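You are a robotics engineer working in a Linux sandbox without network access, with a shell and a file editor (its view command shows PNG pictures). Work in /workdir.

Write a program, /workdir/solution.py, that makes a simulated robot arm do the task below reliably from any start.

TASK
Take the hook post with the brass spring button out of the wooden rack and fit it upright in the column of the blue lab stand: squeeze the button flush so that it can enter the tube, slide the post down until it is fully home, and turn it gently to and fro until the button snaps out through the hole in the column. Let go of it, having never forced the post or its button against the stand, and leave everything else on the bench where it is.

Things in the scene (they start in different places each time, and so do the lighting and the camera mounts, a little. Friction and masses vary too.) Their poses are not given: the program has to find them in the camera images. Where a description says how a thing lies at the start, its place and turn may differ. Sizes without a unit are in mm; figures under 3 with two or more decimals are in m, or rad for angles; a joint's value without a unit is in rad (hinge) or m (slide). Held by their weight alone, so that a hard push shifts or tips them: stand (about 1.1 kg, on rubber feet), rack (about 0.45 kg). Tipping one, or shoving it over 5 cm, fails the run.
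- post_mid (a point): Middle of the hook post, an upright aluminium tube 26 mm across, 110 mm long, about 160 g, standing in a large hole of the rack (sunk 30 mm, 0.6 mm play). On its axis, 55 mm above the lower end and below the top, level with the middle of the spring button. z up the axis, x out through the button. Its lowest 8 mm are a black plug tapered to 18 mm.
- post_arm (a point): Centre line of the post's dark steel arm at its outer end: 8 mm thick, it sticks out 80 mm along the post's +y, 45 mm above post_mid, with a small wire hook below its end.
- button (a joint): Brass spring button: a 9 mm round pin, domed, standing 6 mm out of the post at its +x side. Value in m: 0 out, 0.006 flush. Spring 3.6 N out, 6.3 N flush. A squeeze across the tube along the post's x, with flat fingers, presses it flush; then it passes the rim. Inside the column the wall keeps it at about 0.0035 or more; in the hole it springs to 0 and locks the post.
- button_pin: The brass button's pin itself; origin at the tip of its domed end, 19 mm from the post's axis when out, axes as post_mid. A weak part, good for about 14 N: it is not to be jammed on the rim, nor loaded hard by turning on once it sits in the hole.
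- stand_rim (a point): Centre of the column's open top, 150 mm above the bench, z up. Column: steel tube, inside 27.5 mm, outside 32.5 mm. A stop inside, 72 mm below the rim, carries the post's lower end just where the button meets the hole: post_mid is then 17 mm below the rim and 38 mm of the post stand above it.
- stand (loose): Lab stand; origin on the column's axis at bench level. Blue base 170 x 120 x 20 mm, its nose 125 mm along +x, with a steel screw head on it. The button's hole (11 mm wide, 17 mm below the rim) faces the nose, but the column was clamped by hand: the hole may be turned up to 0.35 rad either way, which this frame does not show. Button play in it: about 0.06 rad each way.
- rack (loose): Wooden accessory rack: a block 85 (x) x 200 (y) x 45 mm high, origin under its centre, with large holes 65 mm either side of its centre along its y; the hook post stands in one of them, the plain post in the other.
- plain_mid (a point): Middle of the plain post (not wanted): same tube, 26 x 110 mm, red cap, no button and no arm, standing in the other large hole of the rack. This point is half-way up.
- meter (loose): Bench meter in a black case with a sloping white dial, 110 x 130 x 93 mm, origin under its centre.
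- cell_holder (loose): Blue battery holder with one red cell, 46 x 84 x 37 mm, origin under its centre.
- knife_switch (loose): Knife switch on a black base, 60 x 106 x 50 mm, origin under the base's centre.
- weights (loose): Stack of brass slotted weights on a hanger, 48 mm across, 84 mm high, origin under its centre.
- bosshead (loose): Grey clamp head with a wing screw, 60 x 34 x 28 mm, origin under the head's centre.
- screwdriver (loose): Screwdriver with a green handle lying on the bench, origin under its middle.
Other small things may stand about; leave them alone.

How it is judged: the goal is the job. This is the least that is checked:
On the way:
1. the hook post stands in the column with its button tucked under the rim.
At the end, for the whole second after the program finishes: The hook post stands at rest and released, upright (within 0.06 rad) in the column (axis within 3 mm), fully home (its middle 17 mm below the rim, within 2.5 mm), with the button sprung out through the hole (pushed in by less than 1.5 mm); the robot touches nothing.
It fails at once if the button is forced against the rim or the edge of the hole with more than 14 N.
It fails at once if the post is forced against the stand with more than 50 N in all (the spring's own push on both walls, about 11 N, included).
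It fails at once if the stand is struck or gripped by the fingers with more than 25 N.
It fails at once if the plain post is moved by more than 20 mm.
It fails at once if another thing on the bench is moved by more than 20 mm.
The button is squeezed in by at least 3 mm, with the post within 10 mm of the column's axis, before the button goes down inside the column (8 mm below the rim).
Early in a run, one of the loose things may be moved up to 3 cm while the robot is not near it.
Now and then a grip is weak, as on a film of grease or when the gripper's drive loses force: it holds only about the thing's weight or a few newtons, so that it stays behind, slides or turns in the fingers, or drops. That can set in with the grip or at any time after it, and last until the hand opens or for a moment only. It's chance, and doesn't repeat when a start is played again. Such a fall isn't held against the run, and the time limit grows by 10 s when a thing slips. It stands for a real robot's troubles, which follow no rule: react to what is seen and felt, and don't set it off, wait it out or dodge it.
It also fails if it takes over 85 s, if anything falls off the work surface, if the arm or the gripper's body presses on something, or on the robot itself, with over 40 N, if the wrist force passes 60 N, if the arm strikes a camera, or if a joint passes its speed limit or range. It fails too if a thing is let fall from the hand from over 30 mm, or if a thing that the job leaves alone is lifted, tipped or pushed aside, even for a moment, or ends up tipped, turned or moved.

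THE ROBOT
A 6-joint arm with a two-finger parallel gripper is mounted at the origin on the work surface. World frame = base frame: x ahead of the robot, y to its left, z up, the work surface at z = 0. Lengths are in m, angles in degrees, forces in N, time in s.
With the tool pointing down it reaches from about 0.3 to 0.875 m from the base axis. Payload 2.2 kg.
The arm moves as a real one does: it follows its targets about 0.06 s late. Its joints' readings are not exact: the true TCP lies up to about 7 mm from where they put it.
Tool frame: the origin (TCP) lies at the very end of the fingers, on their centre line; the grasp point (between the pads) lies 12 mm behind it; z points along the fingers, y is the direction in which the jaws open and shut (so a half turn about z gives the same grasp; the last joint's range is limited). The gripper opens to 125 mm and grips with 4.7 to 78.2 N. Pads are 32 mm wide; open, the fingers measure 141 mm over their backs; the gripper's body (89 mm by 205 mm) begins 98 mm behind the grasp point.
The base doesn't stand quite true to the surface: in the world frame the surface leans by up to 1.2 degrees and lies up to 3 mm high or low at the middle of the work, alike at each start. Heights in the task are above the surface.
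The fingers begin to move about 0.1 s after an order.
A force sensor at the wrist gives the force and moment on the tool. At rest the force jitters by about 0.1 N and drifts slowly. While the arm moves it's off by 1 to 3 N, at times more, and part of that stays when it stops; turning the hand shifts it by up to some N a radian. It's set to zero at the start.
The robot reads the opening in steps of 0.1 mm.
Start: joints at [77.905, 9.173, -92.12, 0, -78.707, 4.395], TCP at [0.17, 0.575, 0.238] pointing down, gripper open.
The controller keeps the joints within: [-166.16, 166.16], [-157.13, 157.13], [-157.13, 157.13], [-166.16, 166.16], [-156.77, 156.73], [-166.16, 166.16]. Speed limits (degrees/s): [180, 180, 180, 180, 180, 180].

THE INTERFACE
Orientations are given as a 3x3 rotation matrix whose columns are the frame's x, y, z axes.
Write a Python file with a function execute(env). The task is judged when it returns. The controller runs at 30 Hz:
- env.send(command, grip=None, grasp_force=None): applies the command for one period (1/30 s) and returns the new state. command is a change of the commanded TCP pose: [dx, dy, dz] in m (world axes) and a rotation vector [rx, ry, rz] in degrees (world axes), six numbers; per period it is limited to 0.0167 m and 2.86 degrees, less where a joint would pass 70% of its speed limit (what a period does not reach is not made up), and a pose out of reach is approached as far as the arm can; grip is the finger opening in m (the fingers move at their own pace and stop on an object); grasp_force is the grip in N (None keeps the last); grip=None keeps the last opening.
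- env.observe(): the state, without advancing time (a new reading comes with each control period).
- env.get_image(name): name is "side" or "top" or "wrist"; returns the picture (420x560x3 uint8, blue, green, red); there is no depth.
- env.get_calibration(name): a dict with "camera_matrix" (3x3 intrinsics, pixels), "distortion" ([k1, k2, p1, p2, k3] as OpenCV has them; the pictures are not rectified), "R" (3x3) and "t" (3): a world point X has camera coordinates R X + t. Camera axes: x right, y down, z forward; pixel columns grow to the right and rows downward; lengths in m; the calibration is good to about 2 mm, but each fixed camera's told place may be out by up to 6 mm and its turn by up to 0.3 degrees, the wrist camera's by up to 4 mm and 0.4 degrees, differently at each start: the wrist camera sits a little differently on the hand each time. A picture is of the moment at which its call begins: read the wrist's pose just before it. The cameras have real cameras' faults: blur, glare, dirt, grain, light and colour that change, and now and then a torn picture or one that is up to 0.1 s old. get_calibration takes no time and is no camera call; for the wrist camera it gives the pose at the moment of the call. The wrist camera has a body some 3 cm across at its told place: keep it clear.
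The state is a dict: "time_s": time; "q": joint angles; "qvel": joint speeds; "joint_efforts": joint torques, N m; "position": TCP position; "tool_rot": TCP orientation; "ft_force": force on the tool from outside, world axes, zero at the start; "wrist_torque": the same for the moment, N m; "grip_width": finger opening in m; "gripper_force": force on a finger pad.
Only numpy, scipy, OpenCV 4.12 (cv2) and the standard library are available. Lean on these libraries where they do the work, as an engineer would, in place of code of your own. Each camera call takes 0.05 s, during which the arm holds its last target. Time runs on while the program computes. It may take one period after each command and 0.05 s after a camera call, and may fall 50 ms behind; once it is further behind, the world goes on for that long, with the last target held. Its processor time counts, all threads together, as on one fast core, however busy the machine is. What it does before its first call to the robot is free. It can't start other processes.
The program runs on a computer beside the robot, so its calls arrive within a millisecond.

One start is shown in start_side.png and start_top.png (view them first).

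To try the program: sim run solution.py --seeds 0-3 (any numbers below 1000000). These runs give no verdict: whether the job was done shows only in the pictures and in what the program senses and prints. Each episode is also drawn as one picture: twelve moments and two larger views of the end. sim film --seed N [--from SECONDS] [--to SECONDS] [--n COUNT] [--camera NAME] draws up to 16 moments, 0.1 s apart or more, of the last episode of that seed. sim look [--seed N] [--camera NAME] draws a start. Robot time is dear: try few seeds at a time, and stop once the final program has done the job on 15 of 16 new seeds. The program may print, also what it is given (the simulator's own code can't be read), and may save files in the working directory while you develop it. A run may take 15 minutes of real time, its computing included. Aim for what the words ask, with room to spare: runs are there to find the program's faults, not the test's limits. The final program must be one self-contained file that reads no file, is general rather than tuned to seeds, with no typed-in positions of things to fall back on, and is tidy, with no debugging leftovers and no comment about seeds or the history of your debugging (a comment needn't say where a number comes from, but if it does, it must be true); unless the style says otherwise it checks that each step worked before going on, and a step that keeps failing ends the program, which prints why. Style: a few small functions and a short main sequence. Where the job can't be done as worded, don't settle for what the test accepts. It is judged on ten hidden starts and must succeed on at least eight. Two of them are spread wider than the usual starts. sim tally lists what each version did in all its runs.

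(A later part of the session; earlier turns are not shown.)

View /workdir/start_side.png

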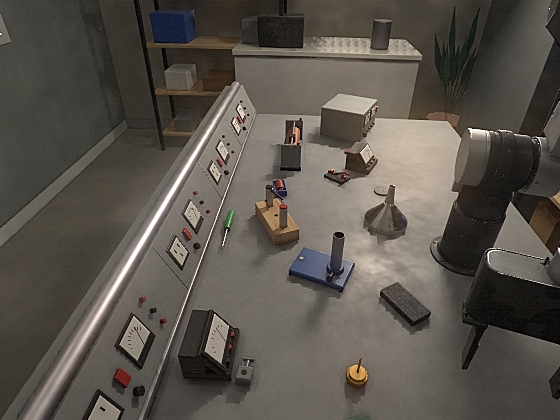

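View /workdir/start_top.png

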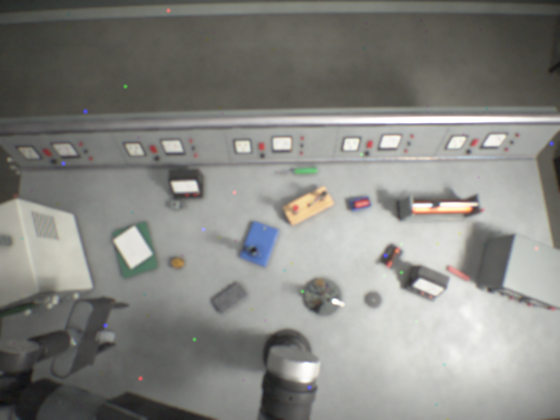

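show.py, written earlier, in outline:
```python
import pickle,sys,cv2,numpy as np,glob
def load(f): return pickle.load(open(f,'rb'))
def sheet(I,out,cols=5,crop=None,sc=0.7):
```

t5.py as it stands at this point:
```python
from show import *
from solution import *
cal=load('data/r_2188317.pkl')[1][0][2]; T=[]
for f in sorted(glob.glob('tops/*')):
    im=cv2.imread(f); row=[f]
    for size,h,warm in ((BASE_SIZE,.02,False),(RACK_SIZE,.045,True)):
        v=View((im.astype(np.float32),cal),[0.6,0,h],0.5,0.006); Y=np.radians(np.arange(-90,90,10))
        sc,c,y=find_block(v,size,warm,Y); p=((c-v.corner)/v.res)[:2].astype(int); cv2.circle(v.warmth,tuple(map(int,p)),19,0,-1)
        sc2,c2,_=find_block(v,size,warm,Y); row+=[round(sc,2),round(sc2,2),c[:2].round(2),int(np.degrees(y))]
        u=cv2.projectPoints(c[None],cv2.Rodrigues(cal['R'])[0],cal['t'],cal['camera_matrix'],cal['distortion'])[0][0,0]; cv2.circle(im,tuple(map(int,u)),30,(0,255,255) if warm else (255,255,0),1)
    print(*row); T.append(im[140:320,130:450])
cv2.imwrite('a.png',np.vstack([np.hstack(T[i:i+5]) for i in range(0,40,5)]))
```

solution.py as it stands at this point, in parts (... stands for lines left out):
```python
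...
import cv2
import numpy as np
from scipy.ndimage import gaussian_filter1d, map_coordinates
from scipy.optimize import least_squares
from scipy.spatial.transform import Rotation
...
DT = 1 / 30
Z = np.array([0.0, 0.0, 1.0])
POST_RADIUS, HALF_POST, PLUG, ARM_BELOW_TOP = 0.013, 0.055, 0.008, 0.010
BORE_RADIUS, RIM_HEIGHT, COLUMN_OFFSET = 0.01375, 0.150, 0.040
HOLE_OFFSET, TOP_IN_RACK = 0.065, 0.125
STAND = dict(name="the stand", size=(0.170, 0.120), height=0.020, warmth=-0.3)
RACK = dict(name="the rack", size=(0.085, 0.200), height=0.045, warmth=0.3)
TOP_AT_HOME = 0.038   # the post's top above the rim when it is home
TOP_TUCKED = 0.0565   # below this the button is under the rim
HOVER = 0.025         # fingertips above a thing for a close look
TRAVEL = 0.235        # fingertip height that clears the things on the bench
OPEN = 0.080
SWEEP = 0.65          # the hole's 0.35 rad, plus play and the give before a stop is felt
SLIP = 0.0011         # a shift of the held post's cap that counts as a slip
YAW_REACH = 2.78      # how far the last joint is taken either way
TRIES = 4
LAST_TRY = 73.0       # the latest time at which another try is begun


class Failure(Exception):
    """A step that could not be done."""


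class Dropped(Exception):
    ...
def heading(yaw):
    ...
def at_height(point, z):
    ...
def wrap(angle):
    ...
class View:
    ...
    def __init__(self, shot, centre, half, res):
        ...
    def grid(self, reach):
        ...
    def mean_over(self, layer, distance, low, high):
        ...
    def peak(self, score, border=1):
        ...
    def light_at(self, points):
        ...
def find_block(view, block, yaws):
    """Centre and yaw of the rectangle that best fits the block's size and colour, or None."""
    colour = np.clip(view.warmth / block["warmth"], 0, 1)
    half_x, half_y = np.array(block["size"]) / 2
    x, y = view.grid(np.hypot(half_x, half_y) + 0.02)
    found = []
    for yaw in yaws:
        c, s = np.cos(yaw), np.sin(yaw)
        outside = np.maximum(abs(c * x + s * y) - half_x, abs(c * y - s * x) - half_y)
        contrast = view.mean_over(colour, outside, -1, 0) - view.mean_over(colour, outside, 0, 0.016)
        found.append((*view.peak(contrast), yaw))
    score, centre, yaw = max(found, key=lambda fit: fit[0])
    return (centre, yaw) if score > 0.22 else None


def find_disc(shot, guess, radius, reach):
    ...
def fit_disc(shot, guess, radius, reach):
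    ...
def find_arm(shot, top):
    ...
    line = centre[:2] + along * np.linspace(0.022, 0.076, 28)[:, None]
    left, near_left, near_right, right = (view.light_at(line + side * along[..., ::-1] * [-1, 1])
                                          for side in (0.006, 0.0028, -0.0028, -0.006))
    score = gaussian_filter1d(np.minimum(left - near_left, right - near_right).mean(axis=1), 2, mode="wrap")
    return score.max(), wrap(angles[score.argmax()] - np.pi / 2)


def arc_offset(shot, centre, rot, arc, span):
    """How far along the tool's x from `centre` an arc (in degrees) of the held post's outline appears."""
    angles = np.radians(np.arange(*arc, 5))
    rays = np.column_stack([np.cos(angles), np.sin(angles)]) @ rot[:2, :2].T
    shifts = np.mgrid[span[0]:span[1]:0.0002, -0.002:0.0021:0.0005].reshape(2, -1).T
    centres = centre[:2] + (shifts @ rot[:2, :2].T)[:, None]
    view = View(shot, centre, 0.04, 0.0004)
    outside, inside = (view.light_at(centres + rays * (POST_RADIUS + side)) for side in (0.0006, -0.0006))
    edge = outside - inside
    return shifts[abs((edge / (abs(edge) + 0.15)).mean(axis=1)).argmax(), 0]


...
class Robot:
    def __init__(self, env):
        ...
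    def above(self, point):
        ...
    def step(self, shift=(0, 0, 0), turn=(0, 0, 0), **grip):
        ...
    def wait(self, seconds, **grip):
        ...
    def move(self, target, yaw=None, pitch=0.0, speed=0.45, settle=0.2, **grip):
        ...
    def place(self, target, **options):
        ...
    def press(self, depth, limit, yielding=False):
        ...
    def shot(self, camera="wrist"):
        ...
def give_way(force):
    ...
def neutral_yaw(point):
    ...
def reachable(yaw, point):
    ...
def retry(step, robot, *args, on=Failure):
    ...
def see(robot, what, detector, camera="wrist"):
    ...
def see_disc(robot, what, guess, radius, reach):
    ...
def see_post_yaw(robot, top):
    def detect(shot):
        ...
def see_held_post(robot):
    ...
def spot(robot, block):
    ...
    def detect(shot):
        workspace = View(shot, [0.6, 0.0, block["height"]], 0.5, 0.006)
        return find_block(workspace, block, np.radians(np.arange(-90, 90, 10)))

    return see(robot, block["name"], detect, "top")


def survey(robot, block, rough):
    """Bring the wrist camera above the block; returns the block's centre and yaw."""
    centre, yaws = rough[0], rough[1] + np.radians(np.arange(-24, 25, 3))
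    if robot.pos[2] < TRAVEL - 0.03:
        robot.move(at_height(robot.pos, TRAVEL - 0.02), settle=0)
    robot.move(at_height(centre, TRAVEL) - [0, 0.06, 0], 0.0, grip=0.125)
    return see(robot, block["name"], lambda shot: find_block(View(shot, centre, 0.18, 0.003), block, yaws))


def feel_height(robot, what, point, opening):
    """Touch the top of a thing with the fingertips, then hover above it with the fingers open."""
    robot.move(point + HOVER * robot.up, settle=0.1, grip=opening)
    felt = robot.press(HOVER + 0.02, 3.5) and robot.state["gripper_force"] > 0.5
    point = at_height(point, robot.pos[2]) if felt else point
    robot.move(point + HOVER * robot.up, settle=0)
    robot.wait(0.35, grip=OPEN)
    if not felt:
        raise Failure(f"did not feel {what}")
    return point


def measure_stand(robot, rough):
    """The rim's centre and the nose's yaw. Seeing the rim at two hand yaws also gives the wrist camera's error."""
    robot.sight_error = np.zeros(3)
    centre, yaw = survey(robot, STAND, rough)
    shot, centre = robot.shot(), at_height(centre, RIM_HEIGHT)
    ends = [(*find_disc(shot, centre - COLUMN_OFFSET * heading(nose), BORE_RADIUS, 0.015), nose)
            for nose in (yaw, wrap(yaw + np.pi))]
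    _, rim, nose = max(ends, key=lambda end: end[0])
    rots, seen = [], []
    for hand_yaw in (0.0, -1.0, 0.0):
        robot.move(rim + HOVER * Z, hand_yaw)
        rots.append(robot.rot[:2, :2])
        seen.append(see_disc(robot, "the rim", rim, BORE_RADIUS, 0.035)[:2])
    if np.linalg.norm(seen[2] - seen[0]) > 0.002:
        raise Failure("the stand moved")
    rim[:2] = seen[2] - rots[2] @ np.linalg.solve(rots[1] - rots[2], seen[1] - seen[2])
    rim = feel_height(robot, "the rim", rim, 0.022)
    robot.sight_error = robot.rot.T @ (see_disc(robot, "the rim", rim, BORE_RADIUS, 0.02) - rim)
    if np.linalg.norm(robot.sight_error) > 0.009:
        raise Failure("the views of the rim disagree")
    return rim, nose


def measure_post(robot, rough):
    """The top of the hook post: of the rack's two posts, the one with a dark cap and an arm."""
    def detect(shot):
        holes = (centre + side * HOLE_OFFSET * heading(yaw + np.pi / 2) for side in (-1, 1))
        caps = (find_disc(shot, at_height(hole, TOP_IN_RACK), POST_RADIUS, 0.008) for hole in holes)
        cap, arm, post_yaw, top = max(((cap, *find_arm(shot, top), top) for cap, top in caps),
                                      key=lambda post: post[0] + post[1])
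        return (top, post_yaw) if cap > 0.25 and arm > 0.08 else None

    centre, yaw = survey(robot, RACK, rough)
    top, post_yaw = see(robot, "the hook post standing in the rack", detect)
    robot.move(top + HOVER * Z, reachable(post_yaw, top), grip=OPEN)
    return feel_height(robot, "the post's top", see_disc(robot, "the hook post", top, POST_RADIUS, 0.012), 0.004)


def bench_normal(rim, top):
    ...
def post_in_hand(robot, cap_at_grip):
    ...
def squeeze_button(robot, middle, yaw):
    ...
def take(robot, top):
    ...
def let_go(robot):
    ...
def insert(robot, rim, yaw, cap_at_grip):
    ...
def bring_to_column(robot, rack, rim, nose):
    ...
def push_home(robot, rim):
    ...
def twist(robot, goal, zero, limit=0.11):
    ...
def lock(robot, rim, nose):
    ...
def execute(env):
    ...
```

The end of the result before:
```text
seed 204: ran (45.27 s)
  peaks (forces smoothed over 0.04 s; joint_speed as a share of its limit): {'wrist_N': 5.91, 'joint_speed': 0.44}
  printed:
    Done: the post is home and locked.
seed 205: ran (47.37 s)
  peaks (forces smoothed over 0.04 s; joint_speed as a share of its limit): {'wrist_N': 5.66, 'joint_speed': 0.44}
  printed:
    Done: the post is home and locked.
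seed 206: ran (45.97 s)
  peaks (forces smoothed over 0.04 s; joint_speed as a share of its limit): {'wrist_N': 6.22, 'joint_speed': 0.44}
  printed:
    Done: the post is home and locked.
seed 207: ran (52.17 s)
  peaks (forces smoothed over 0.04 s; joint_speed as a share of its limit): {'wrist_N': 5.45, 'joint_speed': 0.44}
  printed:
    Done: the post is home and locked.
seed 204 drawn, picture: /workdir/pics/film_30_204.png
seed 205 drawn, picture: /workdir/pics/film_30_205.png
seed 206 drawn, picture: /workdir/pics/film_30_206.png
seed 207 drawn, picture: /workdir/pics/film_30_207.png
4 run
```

```bash
cd /workdir; sim run solution.py --seeds 208-211 | grep -v drawn; sim run solution.py --seeds 212-215 | grep -v drawn
```

```text
seed 208: ran (52.13 s)
  peaks (forces smoothed over 0.04 s; joint_speed as a share of its limit): {'wrist_N': 7.31, 'joint_speed': 0.45}
  printed:
    At 26 s, trying again: the post slipped in the fingers.
    Done: the post is home and locked.
seed 209: ran (45.63 s)
  peaks (forces smoothed over 0.04 s; joint_speed as a share of its limit): {'wrist_N': 5.96, 'joint_speed': 0.44}
  printed:
    Done: the post is home and locked.
seed 210: ran (45.97 s)
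  peaks (forces smoothed over 0.04 s; joint_speed as a share of its limit): {'wrist_N': 5.82, 'joint_speed': 0.44}
  printed:
    Done: the post is home and locked.
seed 211: ran (66.13 s)
  peaks (forces smoothed over 0.04 s; joint_speed as a share of its limit): {'wrist_N': 6.28, 'joint_speed': 0.44}
  printed:
    At 48 s, trying again: did not feel the button lock.
    At 58 s, trying again: did not feel the button lock.
    Done: the post is home and locked.
4 run
seed 212: ran (54.75 s)
  peaks (forces smoothed over 0.04 s; joint_speed as a share of its limit): {'wrist_N': 6.31, 'joint_speed': 0.46}
  printed:
    At 43 s, trying again: the post stopped 20 mm short of home.
    Done: the post is home and locked.
seed 213: ran (52.53 s)
  peaks (forces smoothed over 0.04 s; joint_speed as a share of its limit): {'wrist_N': 6.14, 'joint_speed': 0.44}
  printed:
    Done: the post is home and locked.
seed 214: ran (50.6 s)
  peaks (forces smoothed over 0.04 s; joint_speed as a share of its limit): {'wrist_N': 6.08, 'joint_speed': 0.44}
  printed:
    At 15 s, trying again: cannot see the hook post standing in the rack.
    At 17 s, trying again: cannot see the hook post standing in the rack.
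    Done: the post is home and locked.
seed 215: ran (52.22 s)
  peaks (forces smoothed over 0.04 s; joint_speed as a share of its limit): {'wrist_N': 6.12, 'joint_speed': 0.44}
  printed:
    At 45 s, trying again: did not feel the button lock.
    Done: the post is home and locked.
4 run
```

```bash
cd /workdir; sim film --seed 214 --from 12.5 --to 20 --n 6 --camera wrist; sim film --seed 211 --from 38 --to 66 --n 16 --camera wrist; sim film --seed 215 --from 39 --to 52 --n 16 --camera wrist; python3 -c "
import cv2,glob,numpy as np
T=[]
for s in range(200,216):
    im=cv2.imread(glob.glob('pics/film_*_%d.png'%s)[0])[675+150:675+300,250:400]; im=cv2.resize(im,None,fx=2.6,fy=2.6,interpolation=cv2.INTER_CUBIC); cv2.putText(im,str(s),(5,25),0,0.8,(0,0,255),2); T.append(im)
cv2.imwrite('a.png',np.vstack([np.hstack(T[i:i+4]) for i in range(0,16,4)]))"; ls -t pics | head -4
```

View /workdir/a.png

```text
picture: /workdir/pics/part_1_214.png
picture: /workdir/pics/part_2_211.png
picture: /workdir/pics/part_3_215.png
part_3_215.png
part_2_211.png
part_1_214.png
film_38_215.png
```

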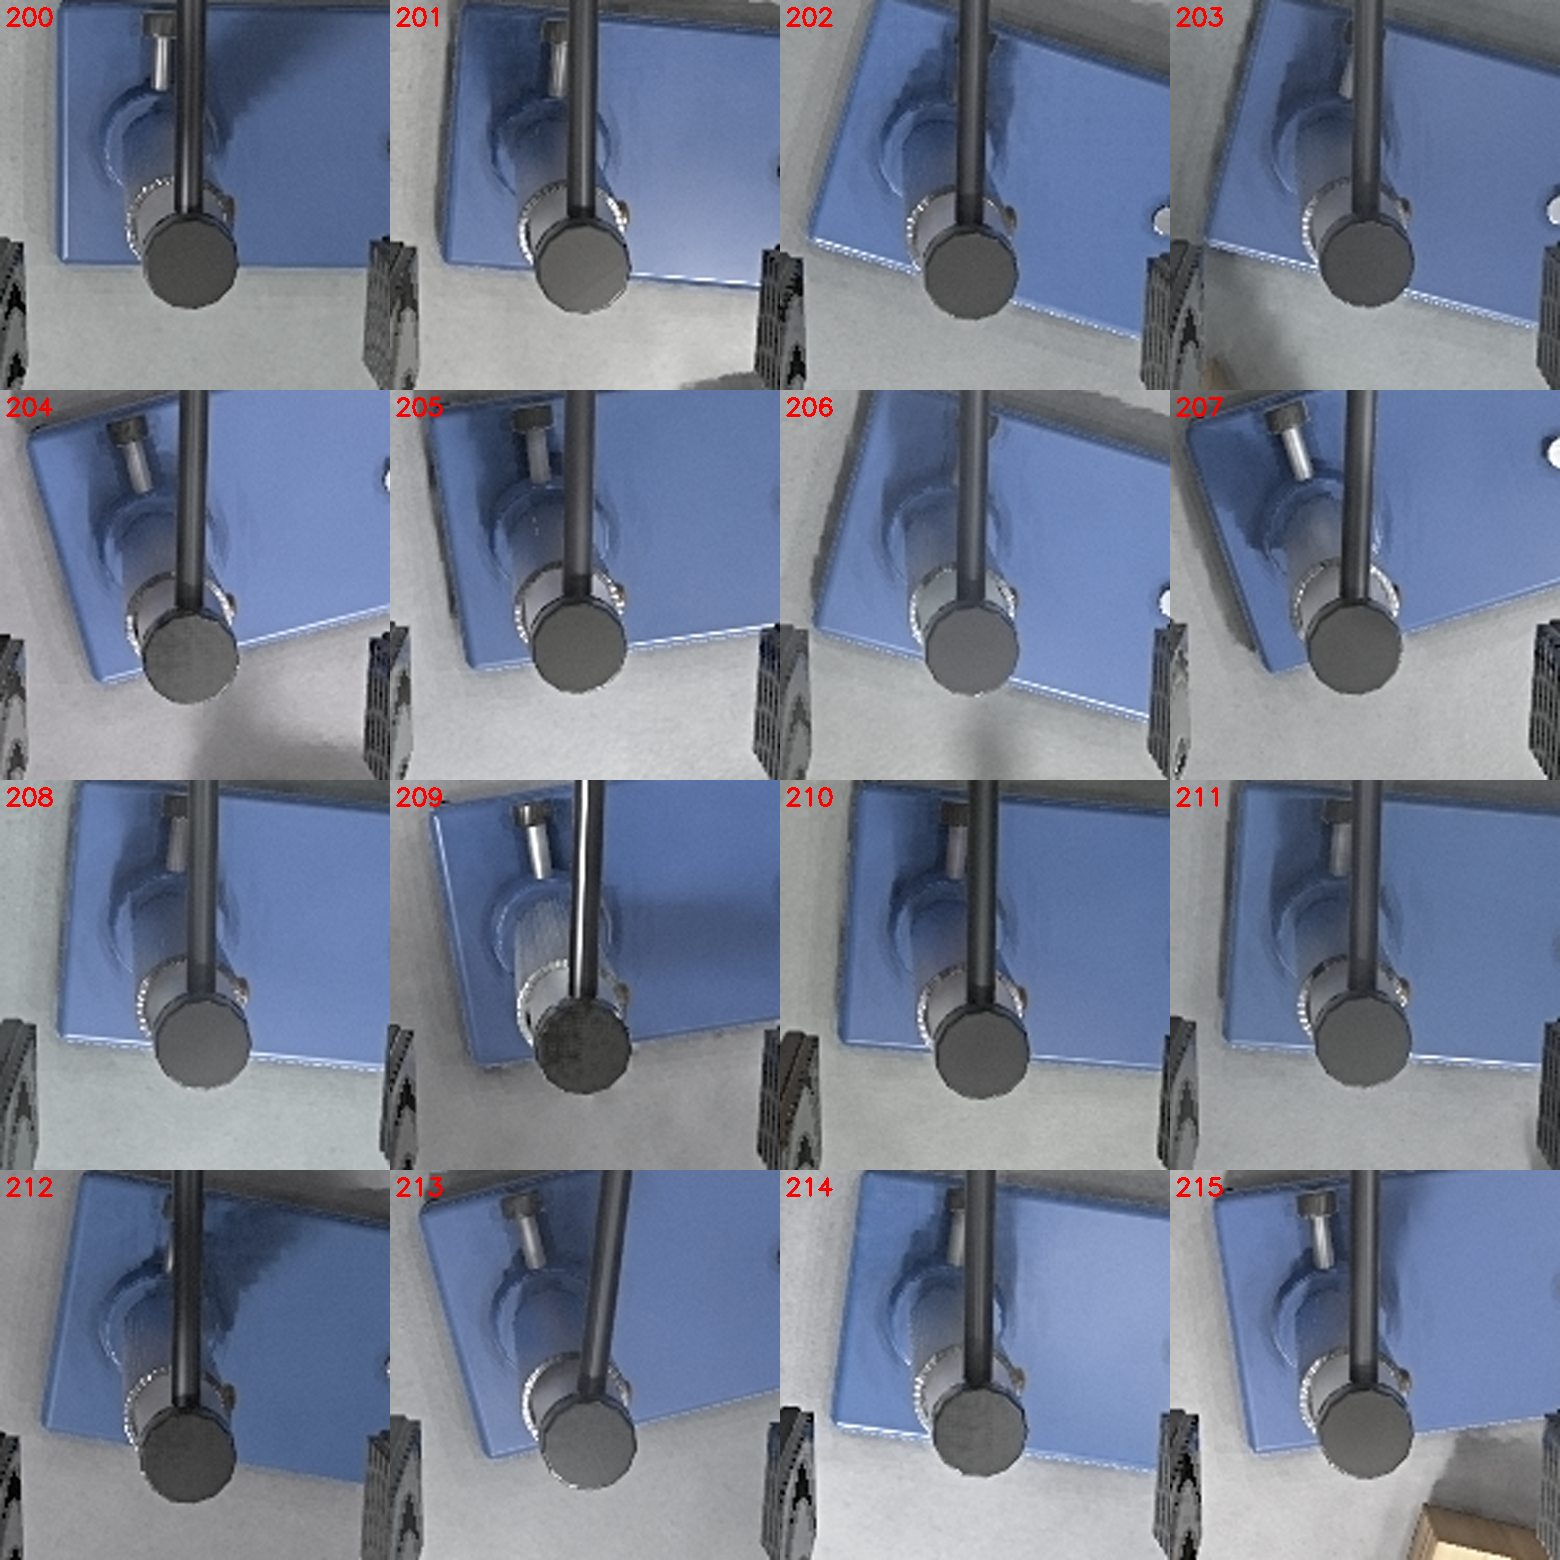

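View /workdir/pics/part_1_214.png

View /workdir/pics/part_2_211.png

View /workdir/pics/part_3_215.png

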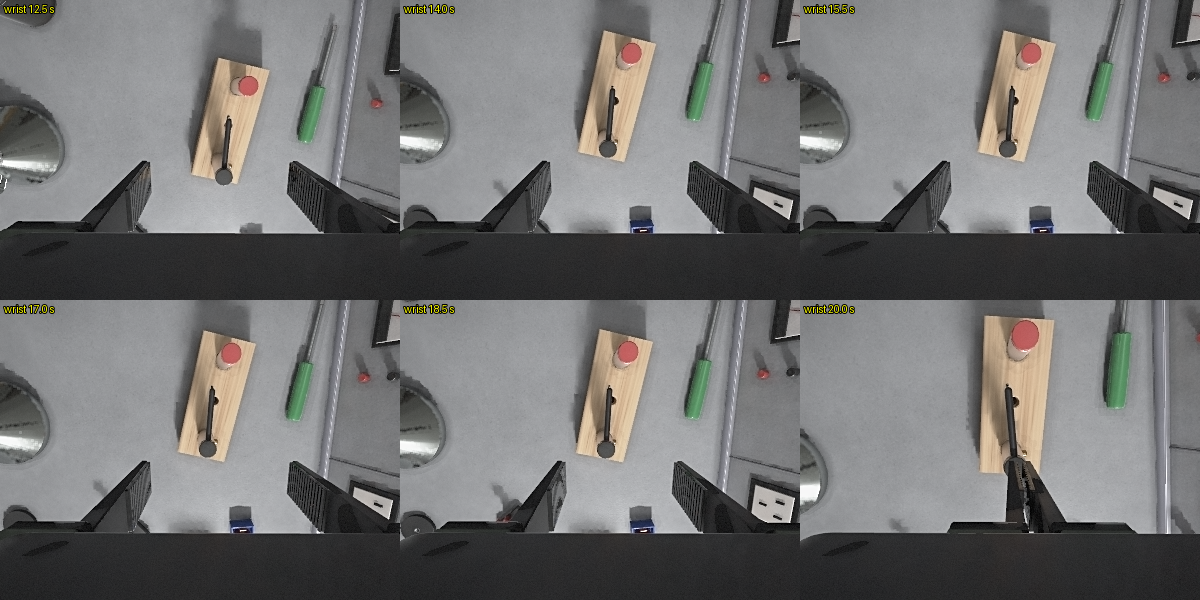

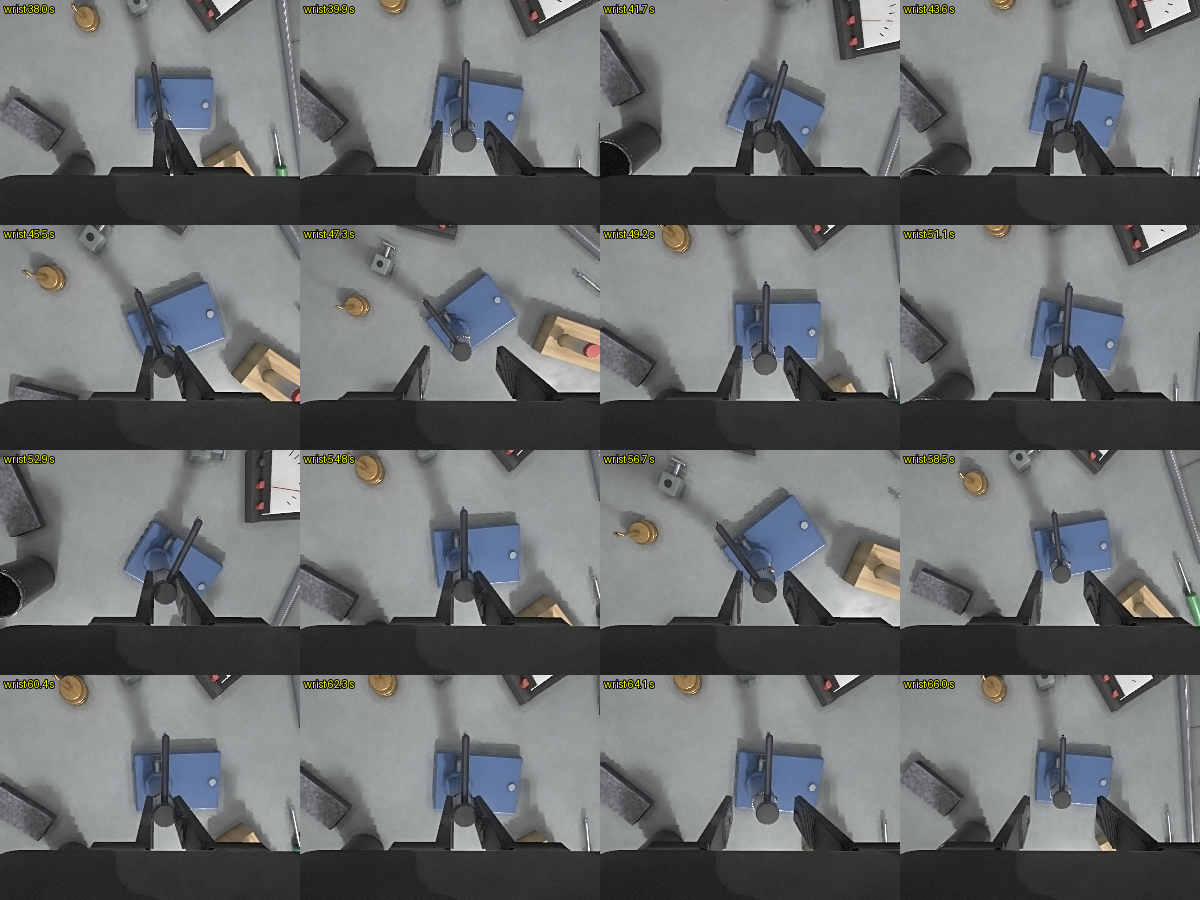

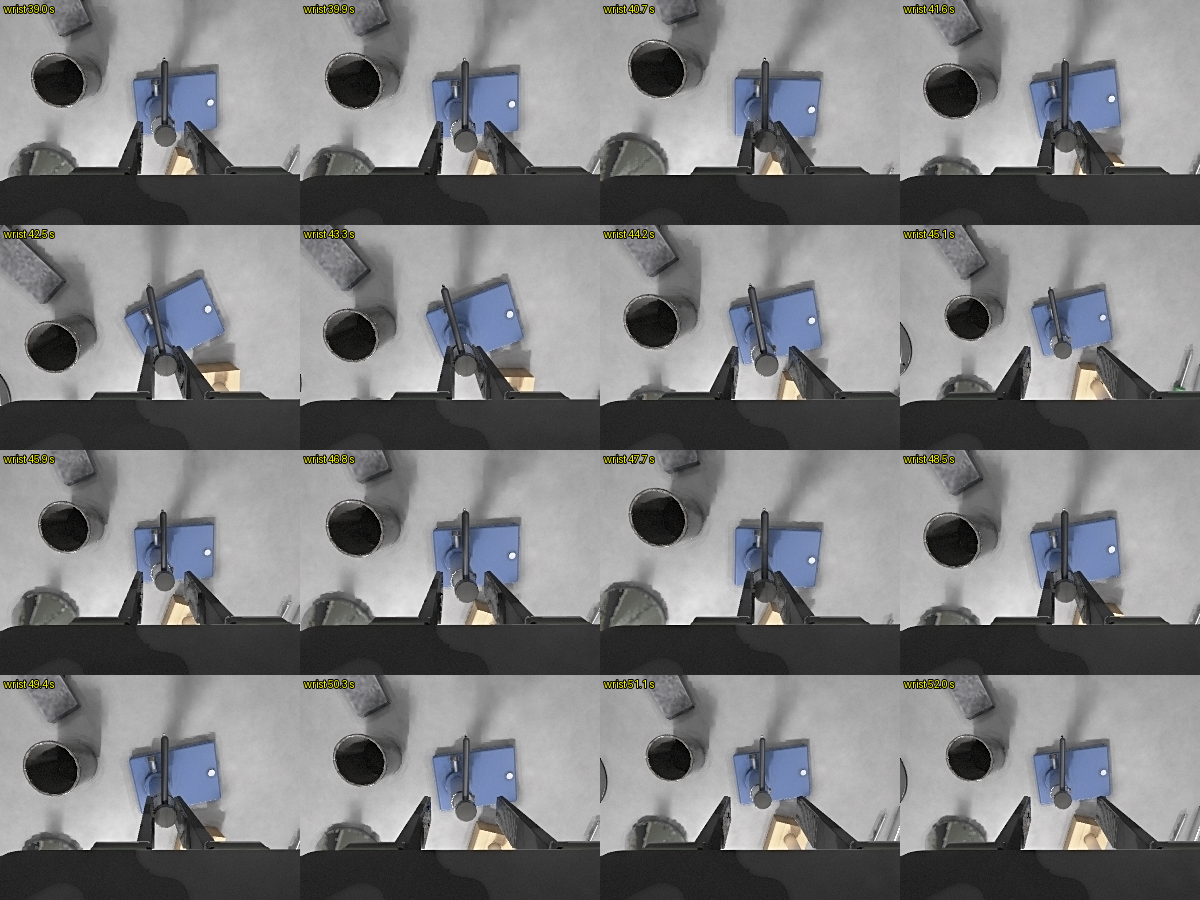

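```bash
cd /workdir; cat > short.py <<'E'

def take(robot, top):
    raise SystemError("end of probe")
_fd, _fa = find_disc, find_arm
def find_arm(shot, top):
    r = _fa(shot, top); print("  arm", np.round(r, 2), top); return r
def find_disc(*a):
    r = _fd(*a); print("  disc", round(r[0], 2), r[1] - a[1]); return r
E
cat solution.py short.py logwrap.py > dev.py; sim run dev.py --seeds 214 | head -48; python3 -c "
from show import *
S,I=load(sorted(glob.glob('data/r_*'))[-1]); sheet([x for x in I[::3] if 12<x[1]['time_s']][:15],'a.png')"
```

View /workdir/a.png

```text
seed 214: ran (23.67 s)
  peaks (forces smoothed over 0.04 s; joint_speed as a share of its limit): {'wrist_N': 5.83, 'joint_speed': 0.44}
  printed:
      disc 1.45 [ 0.003 -0.002  0.   ]
      disc 0.16 [0.014 0.013 0.   ]
      disc 1.52 [0. 0. 0.]
      disc 1.48 [ 0.    -0.001  0.   ]
      disc 1.53 [0. 0. 0.]
      disc 1.5 [0.    0.001 0.   ]
      disc 0.17 [ 0.008 -0.008  0.   ]
      arm [ 0.14 -0.22] [ 0.5791 -0.1775  0.125 ]
      disc 0.05 [-0.003 -0.005  0.   ]
      arm [0.18 2.96] [ 0.6039 -0.0495  0.125 ]
      disc 0.18 [ 0.008 -0.008  0.   ]
      arm [ 0.18 -0.22] [ 0.5791 -0.1775  0.125 ]
      disc 0.07 [-0.004 -0.004  0.   ]
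      arm [0.21 2.98] [ 0.6029 -0.0485  0.125 ]
      disc 0.19 [ 0.008 -0.008  0.   ]
      arm [ 0.15 -0.22] [ 0.5791 -0.1775  0.125 ]
      disc 0.06 [-0.004 -0.004  0.   ]
      arm [0.18 2.98] [ 0.6029 -0.0485  0.125 ]
      disc 0.18 [ 0.008 -0.008  0.   ]
      arm [ 0.17 -0.22] [ 0.5791 -0.1775  0.125 ]
      disc 0.07 [-0.004 -0.004  0.   ]
      arm [0.2  2.98] [ 0.6029 -0.0485  0.125 ]
    At 15 s, trying again: cannot see the hook post standing in the rack.
      disc 0.13 [ 0.008 -0.008  0.   ]
      arm [ 0.16 -0.23] [ 0.5791 -0.1745  0.125 ]
      disc 0.12 [0.001 0.008 0.   ]
      arm [0.09 2.92] [ 0.6079 -0.0335  0.125 ]
      disc 0.12 [ 0.008 -0.008  0.   ]
      arm [ 0.17 -0.23] [ 0.5791 -0.1745  0.125 ]
      disc 0.13 [0.    0.008 0.   ]
      arm [0.1  2.94] [ 0.6069 -0.0335  0.125 ]
      disc 0.13 [ 0.008 -0.008  0.   ]
      arm [ 0.16 -0.23] [ 0.5791 -0.1745  0.125 ]
      disc 0.13 [0.001 0.008 0.   ]
      arm [0.09 2.92] [ 0.6079 -0.0335  0.125 ]
      disc 0.13 [ 0.008 -0.008  0.   ]
      arm [ 0.16 -0.23] [ 0.5791 -0.1745  0.125 ]
      disc 0.12 [0.001 0.008 0.   ]
      arm [0.09 2.92] [ 0.6079 -0.0335  0.125 ]
    At 17 s, trying again: cannot see the hook post standing in the rack.
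      disc 0.17 [ 0.008 -0.008  0.   ]
      arm [ 0.17 -0.22] [ 0.5791 -0.1775  0.125 ]
      disc 0.07 [-0.004 -0.004  0.   ]
      arm [0.2  2.98] [ 0.6029 -0.0485  0.125 ]
      disc 0.17 [ 0.008 -0.008  0.   ]
```

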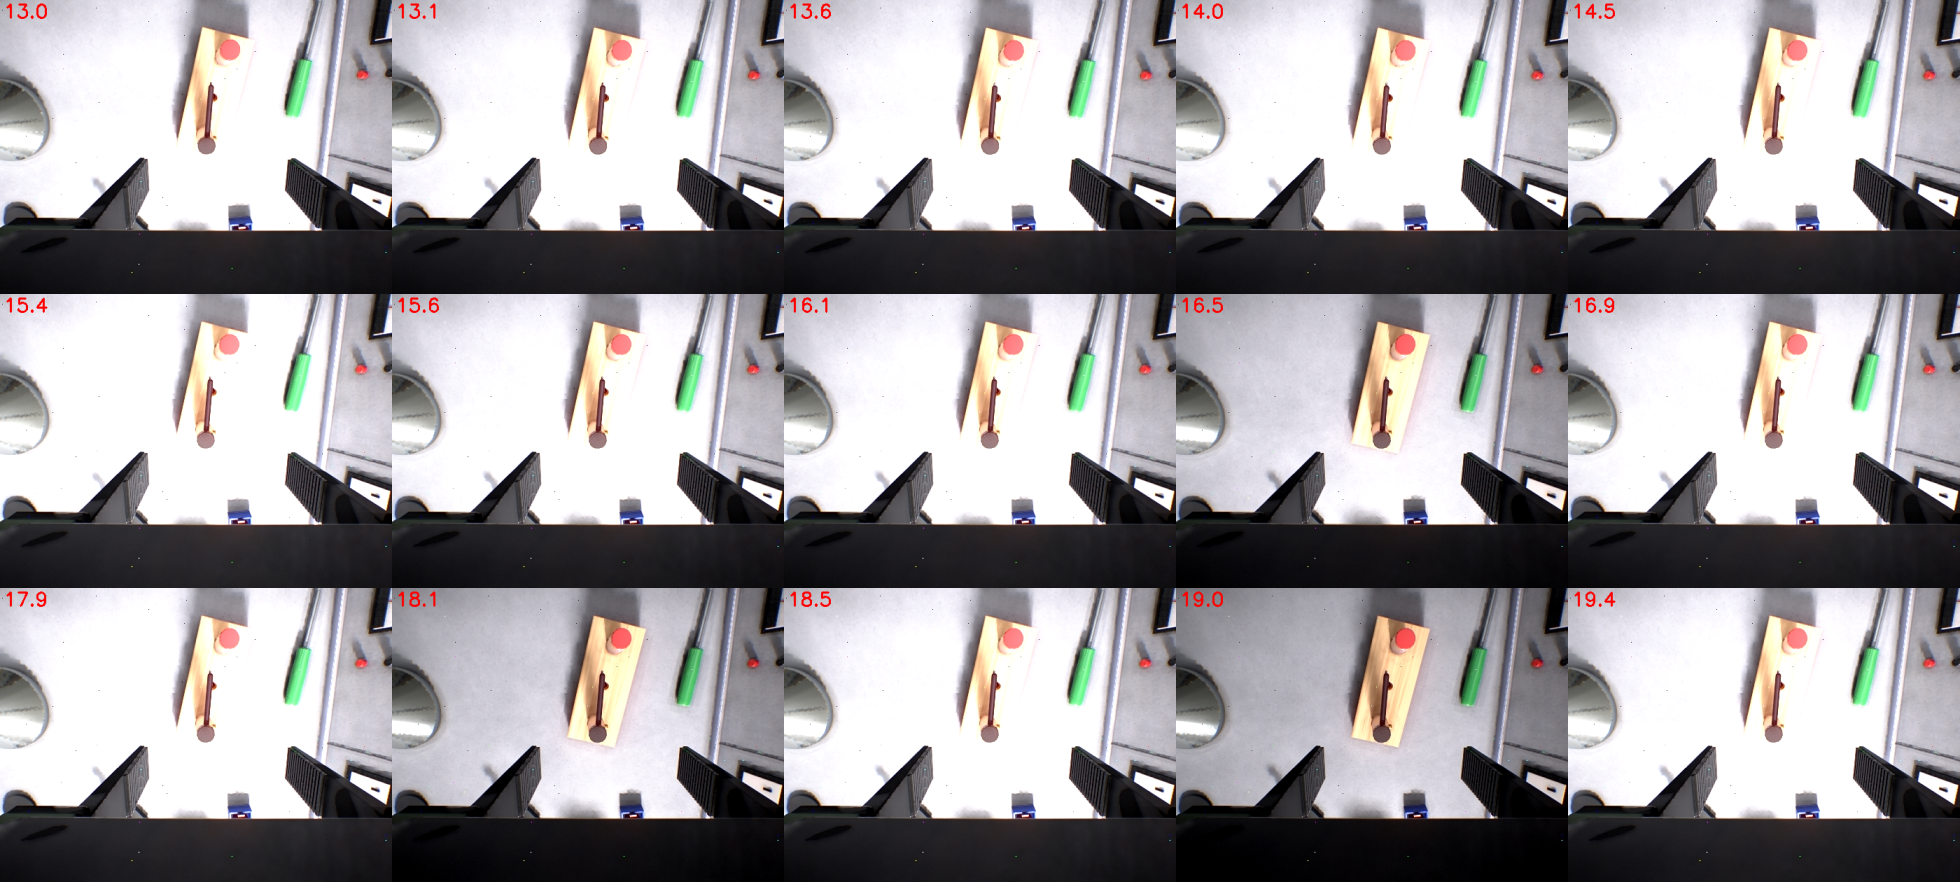

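```bash
cd /workdir; cp solution.py v_prev.py; python3 - <<'E'
s=open('solution.py').read()
def cut(a,b,new):
    global s
    i=s.index(a); j=s.index(b,i); s=s[:i]+new+s[j:]
def rep(a,b):
    global s
    assert s.count(a)==1,a
    s=s.replace(a,b)
rep('def arc_offset','''def find_hook_post(shot, rack):
    """Top and yaw of the dark cap with an arm near one of the rack's holes, or None."""
    centre, yaw = at_height(rack[0], TOP_IN_RACK), rack[1]
    posts = []
    for side, dx, dy in product((-1, 1), (-0.03, 0, 0.03), (-0.03, 0, 0.03)):
        tile = centre + side * HOLE_OFFSET * heading(yaw + np.pi / 2) + [dx, dy, 0]
        cap, top = find_disc(shot, tile, POST_RADIUS, 0.016)
        if cap > 0.3:
            arm, post_yaw = find_arm(shot, top)
            if arm > 0.1:
                posts.append((min(cap, 0.9) * arm, top, post_yaw))
    return max(posts, key=lambda post: post[0])[1:] if posts else None


def arc_offset''')
rep('import cv2\n','from itertools import product\n\nimport cv2\n')
cut('def survey','def feel_height','''def look_down_on(robot, point):
    """Bring the wrist camera above `point`, with the fingers wide open."""
    if robot.pos[2] < TRAVEL - 0.03:
        robot.move(at_height(robot.pos, TRAVEL - 0.02), settle=0)
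    robot.move(at_height(point, TRAVEL) - [0, 0.06, 0], 0.0, grip=0.125)


''')
rep('''def measure_stand(robot, rough):''','def measure_stand(robot, stand):')
rep('''    centre, yaw = survey(robot, STAND, rough)
''','''    look_down_on(robot, stand[0])
    yaws = stand[1] + np.radians(np.arange(-18, 19, 3))
    centre, yaw = see(robot, "the stand", lambda shot: find_block(View(shot, stand[0], 0.18, 0.003), STAND, yaws))
''')
rep('BORE_RADIUS, 0.015), nose)','BORE_RADIUS, 0.03), nose)')
cut('def measure_post','    robot.move(top + HOVER * Z, reachable(post_yaw','''def measure_post(robot, rack):
    """The top of the hook post in the rack."""
    look_down_on(robot, rack[0])
    top, yaw = see(robot, "the hook post standing in the rack", lambda shot: find_hook_post(shot, rack))
''')
rep('reachable(post_yaw, top)','reachable(yaw, top)')
rep('LAST_TRY = 73.0','LAST_TRY = 72.0')
open('solution.py','w').write(s)
E
cat > t7.py <<'E'
from show import *
from solution import *
import time
rng=np.random.default_rng(0)
med=lambda I,k,g=1:(np.clip(np.median([x[3] for x in I[k:k+3]],axis=0)*g,0,255).astype(np.float32),I[k][2])
for f in sorted(glob.glob('data/r_*'))[1:]:
    S,I=load(f); Y=np.radians(np.arange(-90,90,10))
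    rack=find_block(View(med(I,3),[0.6,0,.045],0.5,0.006),RACK,Y); stand=find_block(View(med(I,0),[0.6,0,.02],0.5,0.006),STAND,Y)
    k=[k for k in range(6,len(I),3) if abs(I[k][1]['position'][2]-0.235)<0.003 and I[k][1]['time_s']>8][0]
    t=time.time(); ref=find_hook_post(med(I,k),rack); t=time.time()-t; errs=[]; se=[]
    for g in (0.15,0.4,1,1.6,2.2):
        e=0
        for _ in range(4):
            a=rng.uniform(0,6.3); r=find_hook_post(med(I,k,g),(rack[0]+0.03*heading(a),rack[1]))
            e=max(e,999 if r is None else int(1000*np.linalg.norm(r[0]-ref[0])))
        errs.append(e)
        b=find_block(View(med(I,6,g),stand[0],0.18,0.003),STAND,stand[1]+np.radians(np.arange(-18,19,3))); se.append(None if b is None else round(float(b[1]),2))
    print(f[7:14],ref[0].round(3),round(ref[1],2),round(t,2),errs,se)
E
python3 t7.py; for s in $(seq 300 399); do f=$(sim look --seed $s --camera top | awk '{print $2}'); mv $f tops/$s.png; done
cat > t8.py <<'E'
from show import *
import solution as M
from solution import *
exec(open('solution.py').read().replace('return (centre, yaw) if score > 0.22 else None','return score,centre,yaw'))
cal=load('data/r_2188317.pkl')[1][0][2]; R=[]
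for f in sorted(glob.glob('tops/*')):
    im=cv2.imread(f); row=[int(f[5:8])]
    for b in (STAND,RACK):
        v=View((im.astype(np.float32),cal),[0.6,0,b['height']],0.5,0.006); Y=np.radians(np.arange(-90,90,10))
        sc,c,y=find_block(v,b,Y); p=((c-v.corner)/v.res)[:2].astype(int); cv2.circle(v.warmth,tuple(map(int,p)),19,0,-1)
        row+=[sc,find_block(v,b,Y)[0],c[0],c[1],y]
    R.append(row)
R=np.array(R); np.set_printoptions(precision=2,suppress=True,linewidth=200); print(R.min(0),R.max(0),sep='\n'); print(R[np.argsort(R[:,6]-R[:,7])[:5]]); print(R[np.argsort(R[:,1])[:3]])
E
python3 t8.py
```

```text
2182470 [0.605 0.174 0.125] 0.31 0.1 [0, 2, 0, 0, 0] [-0.12, -0.12, -0.12, -0.12, -0.12]
2182571 [ 0.591 -0.221  0.125] -0.24 0.12 [0, 0, 0, 0, 3] [-0.17, -0.17, -0.17, -0.17, -0.12]
2182758 [ 0.614 -0.243  0.125] 0.15 0.11 [0, 0, 1, 0, 1] [0.12, 0.12, 0.12, 0.12, 0.17]
2182818 [0.51  0.181 0.125] 0.36 0.09 [0, 0, 0, 0, 1] [-0.17, -0.17, -0.17, -0.17, -0.17]
2185419 [0.605 0.173 0.125] 0.3 0.09 [0, 0, 0, 0, 0] [-0.12, -0.12, -0.12, -0.12, -0.12]
2185458 [ 0.592 -0.221  0.125] -0.22 0.12 [0, 0, 1, 0, 999] [-0.17, -0.17, -0.17, -0.17, -0.12]
2186035 [0.567 0.169 0.125] -0.12 0.09 [0, 0, 0, 0, 68] [-0.17, -0.17, -0.17, -0.17, -0.12]
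2186094 [ 0.543 -0.216  0.125] -0.16 0.09 [0, 0, 0, 0, 153] [0.23, 0.23, 0.23, 0.23, 0.23]
2186368 [ 0.607 -0.055  0.125] -0.02 0.11 [1, 0, 1, 1, 1] [0.17, 0.17, 0.17, 0.17, 0.23]
2186436 [ 0.622 -0.011  0.125] 0.73 0.14 [2, 2, 2, 6, 151] [-0.3, -0.3, -0.3, -0.3, -0.3]
2188308 [0.567 0.169 0.125] -0.12 0.06 [0, 1, 0, 0, 68] [-0.17, -0.17, -0.17, -0.17, -0.12]
2188317 [ 0.543 -0.216  0.125] -0.16 0.09 [0, 0, 0, 3, 158] [0.23, 0.23, 0.23, 0.23, 0.23]
2189158 [0.588 0.199 0.125] 0.06 0.09 [0, 0, 3, 1, 1] [0.17, 0.17, 0.17, 0.17, 0.17]
2189216 [0.575 0.215 0.125] -0.1 0.08 [0, 0, 0, 0, 0] [-0.23, -0.23, -0.23, -0.23, -0.23]
2189227 [0.485 0.14  0.125] -0.35 0.1 [0, 1, 0, 0, 0] [-0.12, -0.12, -0.12, -0.12, -0.12]
2189833 [0.572 0.004 0.125] 0.41 0.12 [0, 2, 0, 0, 0] [-0.12, -0.12, -0.12, -0.07, -0.07]
2194509 [0.527 0.132 0.125] 0.03 0.09 [0, 0, 0, 0, 0] [0.0, 0.0, 0.0, -0.05, -0.05]
2195335 [0.616 0.007 0.125] 0.1 0.1 [1, 2, 0, 2, 3] [0.35, 0.35, 0.35, 0.35, 0.3]
2196498 [0.52  0.33  0.125] 1.0 0.13 [0, 0, 1, 0, 0] [0.3, 0.3, 0.3, 0.3, 0.3]
2197459 [ 0.597 -0.157  0.125] 0.31 0.11 [0, 0, 0, 0, 1] [0.24, 0.24, 0.24, 0.24, 0.24]
2202368 [ 0.587 -0.175  0.125] -0.09 0.09 [2, 0, 0, 999, 999] [0.35, 0.35, 0.35, 0.35, None]
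[100.     0.46   0.05   0.42  -0.32  -0.52   0.42   0.15   0.39  -0.31  -0.7 ]
[399.     0.81   0.26   0.69   0.26   0.52   0.71   0.34   0.69   0.27   0.87]
[[376.     0.66   0.23   0.56   0.2   -0.35   0.5    0.34   0.59  -0.1    0.17]
 [105.     0.72   0.09   0.51   0.09   0.     0.45   0.25   0.61  -0.11   0.  ]
 [135.     0.73   0.13   0.54   0.02   0.52   0.53   0.32   0.57  -0.29   0.  ]
 [375.     0.73   0.09   0.56   0.24  -0.35   0.42   0.19   0.62  -0.16   0.17]
 [378.     0.68   0.1    0.6    0.12  -0.35   0.49   0.25   0.6   -0.13  -0.35]]
[[123.     0.46   0.08   0.51  -0.12  -0.17   0.65   0.18   0.43   0.21  -0.17]
 [115.     0.65   0.13   0.63  -0.12   0.35   0.63   0.28   0.55   0.08   0.  ]
 [114.     0.65   0.16   0.59  -0.19   0.17   0.5    0.22   0.54   0.02  -0.17]]
```

```bash
cd /workdir; cat > inj2.py <<'E'

_insert, _n = insert, []
def insert(robot, rim, yaw, cap):
    _n.append(1)
    if len(_n) == 1:
        robot.move(robot.aim - 0.016 * robot.up); robot.wait(0.3, grip=0.05); robot.move(robot.aim + 0.07 * robot.up); robot.wait(0.4, grip=0.0)
    else:
        robot.move(at_height(robot.aim, 0.25)); robot.move(at_height((robot.aim + rim) / 2, 0.25)); robot.wait(0.4, grip=0.04); robot.wait(0.3, grip=0.0)
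    return _insert(robot, rim, yaw, cap)
E
cat solution.py inj2.py logwrap.py > dev.py; sim run dev.py --seeds 214; cp $(ls -t pics/film_*_214.png | head -1) a.png
```

View /workdir/a.png

```text
seed 214: ran (73.96 s, 0.16 s of it while the program computed)
  peaks (forces smoothed over 0.04 s; joint_speed as a share of its limit): {'wrist_N': 5.83, 'joint_speed': 0.47}
  printed:
    At 26 s, trying again: the post fell out of the fingers.
    At 39 s, trying again: the post slipped in the fingers.
    At 46 s, trying again: the post fell out of the fingers.
    At 57 s, trying again: did not feel the post's top.
    Stopped: did not feel the post's top.
    log data/r_2208045.pkl
seed 214 drawn, picture: /workdir/pics/film_40_214.png
1 run
```

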